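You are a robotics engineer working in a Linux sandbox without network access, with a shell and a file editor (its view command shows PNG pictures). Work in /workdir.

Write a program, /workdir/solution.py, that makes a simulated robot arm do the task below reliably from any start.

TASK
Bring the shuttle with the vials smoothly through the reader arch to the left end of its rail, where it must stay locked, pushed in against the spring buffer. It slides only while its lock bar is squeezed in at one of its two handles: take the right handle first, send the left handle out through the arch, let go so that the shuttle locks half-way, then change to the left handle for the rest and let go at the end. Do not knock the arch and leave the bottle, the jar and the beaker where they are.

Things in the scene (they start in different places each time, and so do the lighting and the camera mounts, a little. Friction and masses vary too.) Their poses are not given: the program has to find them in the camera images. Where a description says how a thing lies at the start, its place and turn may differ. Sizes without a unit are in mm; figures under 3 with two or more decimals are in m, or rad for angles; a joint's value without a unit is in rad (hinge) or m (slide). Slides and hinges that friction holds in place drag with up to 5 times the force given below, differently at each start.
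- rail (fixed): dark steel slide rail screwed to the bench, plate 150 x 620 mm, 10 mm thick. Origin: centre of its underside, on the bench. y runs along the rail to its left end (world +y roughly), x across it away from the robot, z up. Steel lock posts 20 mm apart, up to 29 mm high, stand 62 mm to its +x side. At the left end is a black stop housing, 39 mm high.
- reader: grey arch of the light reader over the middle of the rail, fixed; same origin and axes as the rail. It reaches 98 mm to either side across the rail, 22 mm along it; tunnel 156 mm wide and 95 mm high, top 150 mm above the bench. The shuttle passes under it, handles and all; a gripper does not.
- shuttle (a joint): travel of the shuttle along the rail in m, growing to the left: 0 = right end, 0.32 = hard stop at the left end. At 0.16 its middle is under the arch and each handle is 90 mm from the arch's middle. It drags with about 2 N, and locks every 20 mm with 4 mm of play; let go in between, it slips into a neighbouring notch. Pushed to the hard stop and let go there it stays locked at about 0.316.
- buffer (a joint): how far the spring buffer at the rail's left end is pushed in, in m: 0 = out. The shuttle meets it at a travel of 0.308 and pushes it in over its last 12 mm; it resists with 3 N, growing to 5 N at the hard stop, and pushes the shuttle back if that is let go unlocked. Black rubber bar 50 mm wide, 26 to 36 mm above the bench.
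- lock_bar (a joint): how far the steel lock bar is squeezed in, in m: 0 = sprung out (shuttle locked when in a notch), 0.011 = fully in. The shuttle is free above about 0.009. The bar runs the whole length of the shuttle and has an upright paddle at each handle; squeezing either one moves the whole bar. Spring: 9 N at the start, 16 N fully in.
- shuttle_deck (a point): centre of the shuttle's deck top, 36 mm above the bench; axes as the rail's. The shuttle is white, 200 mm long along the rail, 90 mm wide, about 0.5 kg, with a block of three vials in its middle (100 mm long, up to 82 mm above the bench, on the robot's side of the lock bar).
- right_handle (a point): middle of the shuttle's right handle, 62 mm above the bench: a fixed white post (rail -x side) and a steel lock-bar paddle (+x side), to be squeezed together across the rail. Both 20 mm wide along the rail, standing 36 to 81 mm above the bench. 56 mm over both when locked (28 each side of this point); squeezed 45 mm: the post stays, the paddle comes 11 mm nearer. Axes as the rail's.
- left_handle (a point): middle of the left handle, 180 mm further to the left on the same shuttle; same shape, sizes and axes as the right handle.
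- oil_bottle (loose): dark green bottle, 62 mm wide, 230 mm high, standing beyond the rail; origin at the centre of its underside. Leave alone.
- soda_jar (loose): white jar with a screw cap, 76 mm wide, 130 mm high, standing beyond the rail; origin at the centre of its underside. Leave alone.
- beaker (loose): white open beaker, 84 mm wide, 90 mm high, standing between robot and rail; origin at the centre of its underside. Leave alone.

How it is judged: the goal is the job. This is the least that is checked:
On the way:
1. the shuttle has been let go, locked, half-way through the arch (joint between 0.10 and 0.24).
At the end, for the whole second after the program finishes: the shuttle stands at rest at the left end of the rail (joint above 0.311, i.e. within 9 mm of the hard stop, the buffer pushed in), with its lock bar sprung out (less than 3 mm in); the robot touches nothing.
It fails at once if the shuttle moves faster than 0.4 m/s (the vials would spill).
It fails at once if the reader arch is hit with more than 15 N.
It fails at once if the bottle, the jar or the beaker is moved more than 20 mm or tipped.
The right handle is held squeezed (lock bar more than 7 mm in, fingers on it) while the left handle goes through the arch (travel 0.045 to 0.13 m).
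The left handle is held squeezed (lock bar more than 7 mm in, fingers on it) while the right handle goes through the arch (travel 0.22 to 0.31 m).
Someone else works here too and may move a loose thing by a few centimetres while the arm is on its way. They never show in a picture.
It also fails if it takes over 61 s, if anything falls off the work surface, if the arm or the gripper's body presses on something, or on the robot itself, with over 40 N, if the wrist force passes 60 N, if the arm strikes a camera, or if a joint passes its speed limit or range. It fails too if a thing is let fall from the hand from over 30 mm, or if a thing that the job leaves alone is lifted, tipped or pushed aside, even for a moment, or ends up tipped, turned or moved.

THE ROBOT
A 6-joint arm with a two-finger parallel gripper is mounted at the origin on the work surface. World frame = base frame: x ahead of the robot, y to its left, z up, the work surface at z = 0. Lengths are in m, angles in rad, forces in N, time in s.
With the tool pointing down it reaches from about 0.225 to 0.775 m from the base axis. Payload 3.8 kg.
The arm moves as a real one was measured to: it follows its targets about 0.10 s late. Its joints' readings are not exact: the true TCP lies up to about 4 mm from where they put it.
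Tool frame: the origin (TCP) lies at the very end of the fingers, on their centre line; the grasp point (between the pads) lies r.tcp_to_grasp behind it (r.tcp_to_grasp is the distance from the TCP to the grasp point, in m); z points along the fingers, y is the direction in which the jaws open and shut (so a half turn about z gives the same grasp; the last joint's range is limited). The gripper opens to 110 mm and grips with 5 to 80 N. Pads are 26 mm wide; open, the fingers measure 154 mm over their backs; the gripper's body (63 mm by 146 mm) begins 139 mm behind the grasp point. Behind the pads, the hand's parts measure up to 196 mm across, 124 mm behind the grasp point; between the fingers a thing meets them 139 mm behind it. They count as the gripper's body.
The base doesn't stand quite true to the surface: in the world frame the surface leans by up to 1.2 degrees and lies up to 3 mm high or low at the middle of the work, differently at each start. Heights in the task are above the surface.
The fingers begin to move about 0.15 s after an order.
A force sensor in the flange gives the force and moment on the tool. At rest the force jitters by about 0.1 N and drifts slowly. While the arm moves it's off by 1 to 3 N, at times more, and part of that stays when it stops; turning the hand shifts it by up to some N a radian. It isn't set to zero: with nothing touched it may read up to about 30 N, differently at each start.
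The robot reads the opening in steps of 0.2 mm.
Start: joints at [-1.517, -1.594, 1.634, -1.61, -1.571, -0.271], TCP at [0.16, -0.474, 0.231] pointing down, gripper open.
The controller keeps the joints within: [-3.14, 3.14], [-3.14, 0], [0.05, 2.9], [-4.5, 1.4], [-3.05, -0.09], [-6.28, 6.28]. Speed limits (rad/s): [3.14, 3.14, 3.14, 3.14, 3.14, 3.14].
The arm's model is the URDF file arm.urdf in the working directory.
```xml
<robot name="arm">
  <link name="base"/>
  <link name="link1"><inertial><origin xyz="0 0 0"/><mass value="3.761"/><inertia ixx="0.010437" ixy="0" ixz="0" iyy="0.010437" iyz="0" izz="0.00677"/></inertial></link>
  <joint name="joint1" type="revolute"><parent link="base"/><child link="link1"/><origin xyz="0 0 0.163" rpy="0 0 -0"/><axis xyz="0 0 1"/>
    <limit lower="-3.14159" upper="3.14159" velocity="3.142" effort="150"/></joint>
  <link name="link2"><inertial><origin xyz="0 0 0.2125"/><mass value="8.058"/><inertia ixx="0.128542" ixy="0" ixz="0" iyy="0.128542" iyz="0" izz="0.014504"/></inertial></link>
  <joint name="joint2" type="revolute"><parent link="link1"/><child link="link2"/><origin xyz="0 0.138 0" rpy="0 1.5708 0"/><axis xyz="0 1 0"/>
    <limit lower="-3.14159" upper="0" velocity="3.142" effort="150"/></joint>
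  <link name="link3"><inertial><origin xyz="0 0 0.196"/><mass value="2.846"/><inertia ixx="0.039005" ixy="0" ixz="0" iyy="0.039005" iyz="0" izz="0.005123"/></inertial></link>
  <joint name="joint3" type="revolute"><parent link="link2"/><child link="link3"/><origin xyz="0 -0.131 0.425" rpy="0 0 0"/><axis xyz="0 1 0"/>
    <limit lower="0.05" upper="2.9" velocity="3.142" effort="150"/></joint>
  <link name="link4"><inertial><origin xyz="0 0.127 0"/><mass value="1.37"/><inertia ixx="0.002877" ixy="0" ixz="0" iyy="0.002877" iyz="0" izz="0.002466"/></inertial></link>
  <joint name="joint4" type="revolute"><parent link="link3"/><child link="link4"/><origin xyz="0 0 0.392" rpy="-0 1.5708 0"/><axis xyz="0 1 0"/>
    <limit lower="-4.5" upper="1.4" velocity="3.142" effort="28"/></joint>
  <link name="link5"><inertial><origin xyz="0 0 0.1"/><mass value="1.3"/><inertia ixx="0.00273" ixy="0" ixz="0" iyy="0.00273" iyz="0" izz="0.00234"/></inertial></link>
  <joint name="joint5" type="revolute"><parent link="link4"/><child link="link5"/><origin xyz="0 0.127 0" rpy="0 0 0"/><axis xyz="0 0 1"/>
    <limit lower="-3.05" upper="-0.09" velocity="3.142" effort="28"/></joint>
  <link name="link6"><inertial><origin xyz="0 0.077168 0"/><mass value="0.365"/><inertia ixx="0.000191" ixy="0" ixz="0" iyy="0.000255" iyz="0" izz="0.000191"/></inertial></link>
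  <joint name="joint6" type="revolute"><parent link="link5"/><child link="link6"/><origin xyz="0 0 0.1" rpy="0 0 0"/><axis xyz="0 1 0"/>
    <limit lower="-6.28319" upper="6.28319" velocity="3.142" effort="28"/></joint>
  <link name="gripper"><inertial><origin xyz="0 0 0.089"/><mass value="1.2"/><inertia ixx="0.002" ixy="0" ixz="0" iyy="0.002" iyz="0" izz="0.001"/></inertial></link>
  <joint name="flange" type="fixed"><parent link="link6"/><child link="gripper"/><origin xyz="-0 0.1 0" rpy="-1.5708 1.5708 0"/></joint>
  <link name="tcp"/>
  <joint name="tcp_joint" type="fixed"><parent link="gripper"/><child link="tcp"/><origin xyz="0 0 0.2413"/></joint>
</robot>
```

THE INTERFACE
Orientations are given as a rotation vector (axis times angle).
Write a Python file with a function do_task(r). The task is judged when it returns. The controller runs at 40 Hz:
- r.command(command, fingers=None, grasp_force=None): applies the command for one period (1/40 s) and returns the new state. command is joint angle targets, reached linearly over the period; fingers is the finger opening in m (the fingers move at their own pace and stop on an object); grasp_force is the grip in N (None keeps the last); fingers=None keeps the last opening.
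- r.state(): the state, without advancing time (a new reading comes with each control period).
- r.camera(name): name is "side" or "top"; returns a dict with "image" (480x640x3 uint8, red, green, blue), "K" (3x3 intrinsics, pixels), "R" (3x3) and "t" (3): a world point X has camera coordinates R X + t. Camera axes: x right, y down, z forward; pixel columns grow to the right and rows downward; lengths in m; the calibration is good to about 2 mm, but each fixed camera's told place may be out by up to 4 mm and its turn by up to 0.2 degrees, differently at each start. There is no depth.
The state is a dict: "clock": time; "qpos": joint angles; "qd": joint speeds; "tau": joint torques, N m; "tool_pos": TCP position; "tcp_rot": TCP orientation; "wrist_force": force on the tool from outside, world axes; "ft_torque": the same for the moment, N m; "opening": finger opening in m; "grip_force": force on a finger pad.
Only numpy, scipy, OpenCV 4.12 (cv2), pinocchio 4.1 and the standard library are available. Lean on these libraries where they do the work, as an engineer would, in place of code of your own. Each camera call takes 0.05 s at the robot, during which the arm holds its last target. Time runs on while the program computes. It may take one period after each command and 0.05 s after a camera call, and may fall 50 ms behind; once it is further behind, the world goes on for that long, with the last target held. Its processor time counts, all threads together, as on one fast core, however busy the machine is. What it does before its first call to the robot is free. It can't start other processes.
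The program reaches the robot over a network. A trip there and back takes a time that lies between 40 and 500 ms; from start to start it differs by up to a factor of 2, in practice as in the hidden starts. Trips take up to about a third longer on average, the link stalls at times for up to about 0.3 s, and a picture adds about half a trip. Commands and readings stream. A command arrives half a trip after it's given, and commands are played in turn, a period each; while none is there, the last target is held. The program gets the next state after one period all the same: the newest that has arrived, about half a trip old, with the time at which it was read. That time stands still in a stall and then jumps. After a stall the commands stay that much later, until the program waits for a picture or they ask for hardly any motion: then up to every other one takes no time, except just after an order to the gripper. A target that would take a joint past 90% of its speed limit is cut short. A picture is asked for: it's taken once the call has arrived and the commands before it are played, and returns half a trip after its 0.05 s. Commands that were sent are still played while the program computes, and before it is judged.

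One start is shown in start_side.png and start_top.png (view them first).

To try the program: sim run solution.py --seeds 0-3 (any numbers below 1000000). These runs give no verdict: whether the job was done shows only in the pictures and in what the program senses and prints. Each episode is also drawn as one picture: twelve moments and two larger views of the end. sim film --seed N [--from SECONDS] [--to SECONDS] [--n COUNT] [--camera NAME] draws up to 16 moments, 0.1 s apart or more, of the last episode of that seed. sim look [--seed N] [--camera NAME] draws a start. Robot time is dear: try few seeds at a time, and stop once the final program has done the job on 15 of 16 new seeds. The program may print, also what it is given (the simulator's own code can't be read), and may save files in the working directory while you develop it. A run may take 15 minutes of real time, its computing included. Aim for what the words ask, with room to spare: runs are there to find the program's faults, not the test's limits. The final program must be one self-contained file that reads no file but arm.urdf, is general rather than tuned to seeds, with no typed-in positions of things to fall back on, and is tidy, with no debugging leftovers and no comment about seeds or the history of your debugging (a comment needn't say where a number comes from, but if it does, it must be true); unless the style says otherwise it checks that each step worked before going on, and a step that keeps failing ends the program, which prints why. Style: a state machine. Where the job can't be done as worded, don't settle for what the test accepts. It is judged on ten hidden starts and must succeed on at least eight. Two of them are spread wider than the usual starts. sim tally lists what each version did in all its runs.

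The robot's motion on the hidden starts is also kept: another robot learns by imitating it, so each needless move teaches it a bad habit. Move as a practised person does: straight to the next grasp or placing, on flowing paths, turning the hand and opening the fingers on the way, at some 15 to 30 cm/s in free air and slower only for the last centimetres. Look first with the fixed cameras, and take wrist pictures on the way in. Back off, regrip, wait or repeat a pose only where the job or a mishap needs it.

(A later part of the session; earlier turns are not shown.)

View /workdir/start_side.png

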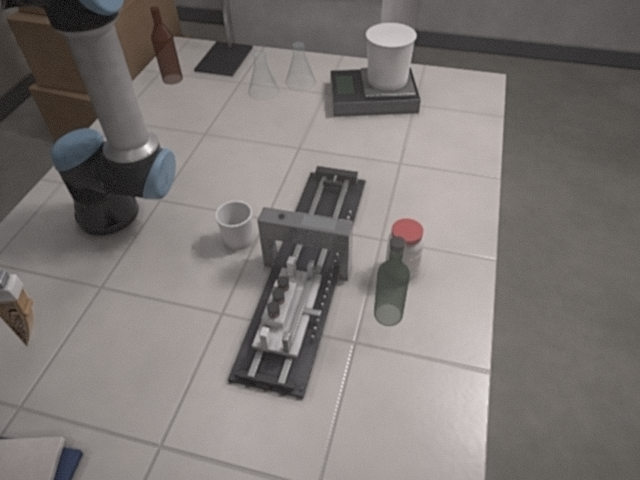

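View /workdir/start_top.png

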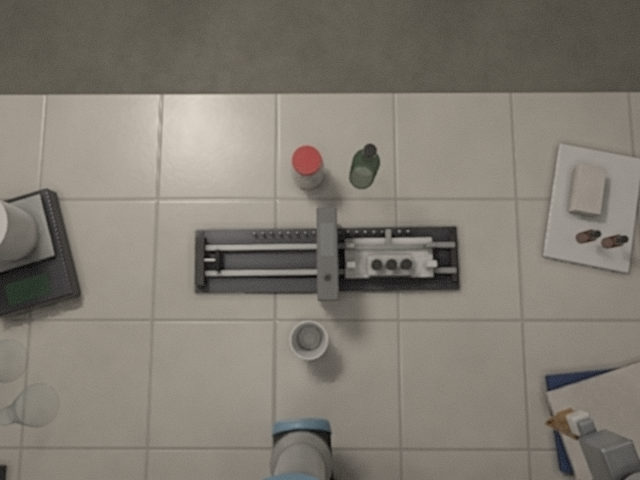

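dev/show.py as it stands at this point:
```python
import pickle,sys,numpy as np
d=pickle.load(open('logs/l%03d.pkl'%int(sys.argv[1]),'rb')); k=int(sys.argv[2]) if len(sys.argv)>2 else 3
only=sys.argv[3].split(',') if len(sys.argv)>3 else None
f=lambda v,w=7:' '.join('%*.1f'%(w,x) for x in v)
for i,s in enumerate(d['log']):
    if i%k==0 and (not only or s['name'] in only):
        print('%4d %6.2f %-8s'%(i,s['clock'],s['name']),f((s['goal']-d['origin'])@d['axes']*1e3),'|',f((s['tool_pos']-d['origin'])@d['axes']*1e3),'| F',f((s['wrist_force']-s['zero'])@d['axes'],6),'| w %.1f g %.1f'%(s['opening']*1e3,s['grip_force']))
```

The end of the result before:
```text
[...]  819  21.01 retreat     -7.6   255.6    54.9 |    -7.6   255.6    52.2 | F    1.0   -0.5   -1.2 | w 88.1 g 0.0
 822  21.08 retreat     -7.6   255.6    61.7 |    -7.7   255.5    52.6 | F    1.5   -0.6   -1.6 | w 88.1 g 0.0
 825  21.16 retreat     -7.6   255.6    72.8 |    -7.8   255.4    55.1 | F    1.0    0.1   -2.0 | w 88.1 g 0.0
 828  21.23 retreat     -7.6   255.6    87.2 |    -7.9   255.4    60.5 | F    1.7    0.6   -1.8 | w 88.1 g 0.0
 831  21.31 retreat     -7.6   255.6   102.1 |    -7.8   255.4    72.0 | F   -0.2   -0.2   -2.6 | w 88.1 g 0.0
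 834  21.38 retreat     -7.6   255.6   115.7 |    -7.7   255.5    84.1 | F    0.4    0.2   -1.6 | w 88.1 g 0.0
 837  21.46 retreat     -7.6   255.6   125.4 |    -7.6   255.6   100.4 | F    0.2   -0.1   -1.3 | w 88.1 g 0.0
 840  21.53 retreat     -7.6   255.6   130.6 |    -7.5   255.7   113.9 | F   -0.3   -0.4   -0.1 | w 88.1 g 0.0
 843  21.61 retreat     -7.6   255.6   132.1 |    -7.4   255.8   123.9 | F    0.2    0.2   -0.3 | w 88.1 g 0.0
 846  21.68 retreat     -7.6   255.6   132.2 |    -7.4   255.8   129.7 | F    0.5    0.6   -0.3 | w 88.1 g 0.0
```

View /workdir/pics/film_13_0.png

```bash
cd /workdir; python3 dev/show.py 0 1 | sed -n '113,124p;328,338p;488,496p;781,790p'; python3 - <<'E'
import pickle,cv2,numpy as np
d=pickle.load(open('logs/l000.pkl','rb'))
cv2.imwrite('pics/e.png',cv2.resize(np.hstack([s[2]['image'][:,:,::-1] for s in d['shots'][-2:]]),None,fx=1.5,fy=1.5,interpolation=cv2.INTER_CUBIC))
E
```

View /workdir/pics/e.png

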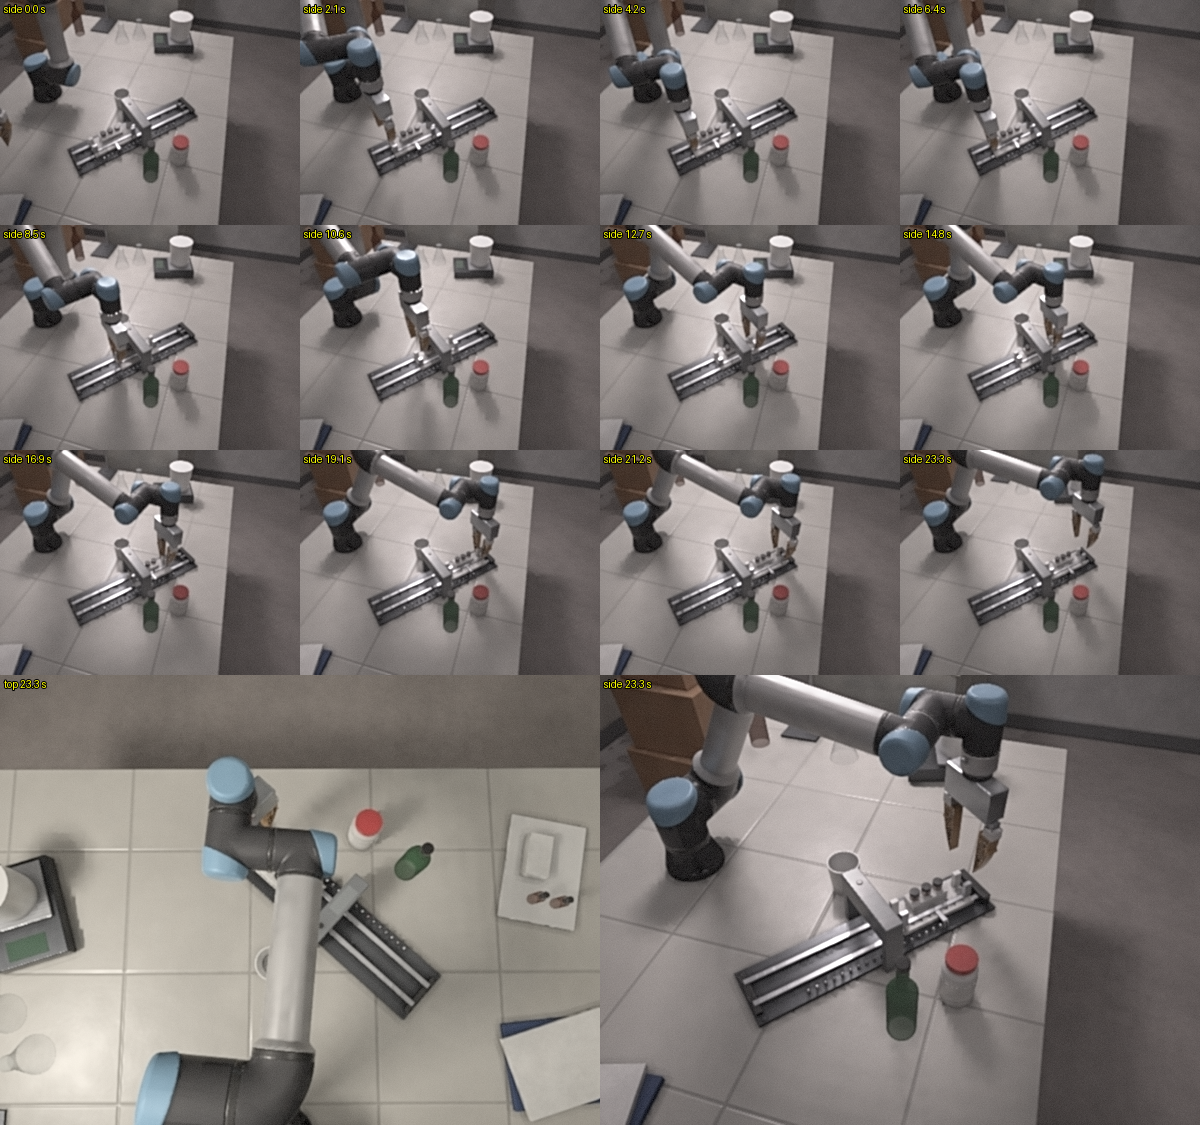

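```text
 112   3.33 squeeze     -5.5  -210.0    50.0 |    -5.5  -210.0    50.0 | F   -0.1    0.0    0.1 | w 91.2 g 0.0
 113   3.36 squeeze     -5.5  -210.0    50.0 |    -5.5  -210.0    50.0 | F   -0.1   -0.1    0.1 | w 84.5 g 0.0
 114   3.38 squeeze     -5.5  -210.0    50.0 |    -5.5  -210.0    50.0 | F   -0.1   -0.2    0.1 | w 79.0 g 0.0
 115   3.41 squeeze     -5.5  -210.0    50.0 |    -5.5  -210.0    50.0 | F   -0.1   -0.3    0.0 | w 67.0 g 0.0
 116   3.43 squeeze     -5.5  -210.0    50.0 |    -5.0  -210.0    50.2 | F   11.6   -0.8   -3.0 | w 57.1 g 5.6
 117   3.46 squeeze     -5.5  -210.0    50.0 |    -4.5  -210.0    50.4 | F   13.5    0.0   -3.0 | w 47.3 g 10.8
 118   3.48 squeeze     -5.5  -210.0    50.0 |    -5.0  -210.0    50.2 | F  -22.5   -2.3    7.1 | w 43.3 g 22.6
 119   3.51 squeeze     -5.5  -210.0    50.0 |    -5.8  -210.1    50.0 | F   -5.7   -0.6    7.8 | w 42.9 g 22.0
 120   3.52 squeeze     -5.5  -210.0    50.0 |    -5.8  -210.1    50.0 | F   -6.1   -0.8    6.6 | w 42.9 g 22.0
 121   3.56 squeeze     -5.5  -210.0    50.0 |    -5.8  -210.1    50.1 | F   -6.0   -1.1    6.3 | w 42.9 g 22.0
 122   3.58 squeeze     -5.5  -210.0    50.0 |    -5.8  -210.1    50.1 | F   -5.7   -1.1    6.2 | w 42.9 g 22.0
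 123   3.61 squeeze     -5.5  -210.0    50.0 |    -5.8  -210.1    50.1 | F   -6.0   -1.1    5.9 | w 42.9 g 22.0
 327   8.71 release     -6.5   -90.0    50.8 |    -6.6   -90.8    50.7 | F   -1.4   -6.8    1.6 | w 42.4 g 35.0
 328   8.73 release     -6.5   -90.0    50.8 |    -6.6   -90.8    50.7 | F   -1.4   -6.7    1.6 | w 42.4 g 35.0
 329   8.76 release     -6.5   -90.0    50.8 |    -6.5   -90.7    50.7 | F    2.0   -5.0   -0.3 | w 42.9 g 20.2
 330   8.78 release     -6.5   -90.0    50.8 |    -6.1   -90.6    50.9 | F   14.8   -2.2   -4.9 | w 47.3 g 7.0
 331   8.80 release     -6.5   -90.0    50.8 |    -5.6   -90.6    51.1 | F   12.1   -3.2   -7.5 | w 51.6 g 6.2
 332   8.83 release     -6.5   -90.0    50.8 |    -5.5   -90.5    51.0 | F    8.4   -3.5   -7.7 | w 62.3 g 4.7
 333   8.86 release     -6.5   -90.0    50.8 |    -5.9   -90.4    50.9 | F   -1.2   -1.3   -0.5 | w 71.5 g 0.0
 334   8.88 release     -6.5   -90.0    50.8 |    -6.3   -90.2    50.8 | F   -1.1   -0.7   -0.6 | w 78.2 g 0.0
 335   8.90 release     -6.5   -90.0    50.8 |    -6.4   -90.1    50.8 | F   -0.8   -1.0   -0.4 | w 81.2 g 0.0
 336   8.93 release     -6.5   -90.0    50.8 |    -6.5   -90.1    50.7 | F   -0.8   -1.1   -0.1 | w 84.5 g 0.0
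 337   8.96 release     -6.5   -90.0    50.8 |    -6.5   -90.0    50.8 | F   -0.3   -0.9    0.1 | w 85.9 g 0.0
 487  12.71 squeeze     -6.5    90.0    50.8 |    -6.5    90.0    50.8 | F    0.2    0.4   -0.0 | w 83.1 g 0.0
 488  12.73 squeeze     -6.5    90.0    50.8 |    -6.5    90.0    50.8 | F   -0.1    0.2   -0.2 | w 76.4 g 0.0
 489  12.76 squeeze     -6.5    90.0    50.8 |    -6.5    90.0    50.8 | F    0.2    0.2    0.1 | w 68.2 g 0.0
 490  12.78 squeeze     -6.5    90.0    50.8 |    -6.1    90.0    50.9 | F   11.6    1.3   -2.3 | w 58.9 g 5.2
 491  12.81 squeeze     -6.5    90.0    50.8 |    -5.5    90.0    51.1 | F   14.1    1.7   -5.6 | w 49.2 g 6.5
 492  12.83 squeeze     -6.5    90.0    50.8 |    -6.3    90.0    50.9 | F  -17.4   -1.5    6.9 | w 43.1 g 22.9
 493  12.86 squeeze     -6.5    90.0    50.8 |    -6.9    90.0    50.7 | F   -2.7   -1.8    5.7 | w 42.9 g 22.0
 494  12.88 squeeze     -6.5    90.0    50.8 |    -6.8    90.0    50.9 | F   -3.3   -1.2    4.2 | w 42.9 g 22.0
 495  12.91 squeeze     -6.5    90.0    50.8 |    -6.8    90.0    50.9 | F   -2.9   -1.4    3.7 | w 42.9 g 22.0
 780  20.03 release     -7.6   255.6    52.2 |    -7.5   251.2    51.5 | F   -6.9  -34.7    9.7 | w 42.4 g 35.0
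 781  20.06 release     -7.6   255.6    52.2 |    -7.5   251.2    51.5 | F   -6.8  -34.7    9.9 | w 42.4 g 35.0
 782  20.08 release     -7.6   255.6    52.2 |    -7.5   251.2    51.5 | F   -3.6  -33.3    6.8 | w 42.9 g 20.1
 783  20.11 release     -7.6   255.6    52.2 |    -6.9   251.7    51.6 | F   14.7  -12.6   -3.7 | w 47.3 g 6.9
 784  20.13 release     -7.6   255.6    52.2 |    -6.0   252.7    51.9 | F   13.1   -8.7   -3.6 | w 54.2 g 5.7
 785  20.16 release     -7.6   255.6    52.2 |    -5.9   253.4    52.1 | F   10.3   -7.6   -3.1 | w 62.4 g 4.5
 786  20.18 release     -7.6   255.6    52.2 |    -6.1   253.9    52.1 | F    2.6   -1.0   -0.1 | w 68.4 g 0.0
 787  20.21 release     -7.6   255.6    52.2 |    -7.0   254.9    52.1 | F   -0.0    0.1   -0.8 | w 78.2 g 0.0
 788  20.23 release     -7.6   255.6    52.2 |    -7.3   255.2    52.2 | F    0.6   -0.4   -1.3 | w 82.3 g 0.0
 789  20.25 release     -7.6   255.6    52.2 |    -7.4   255.4    52.2 | F    0.6   -0.3   -1.2 | w 83.9 g 0.0
```

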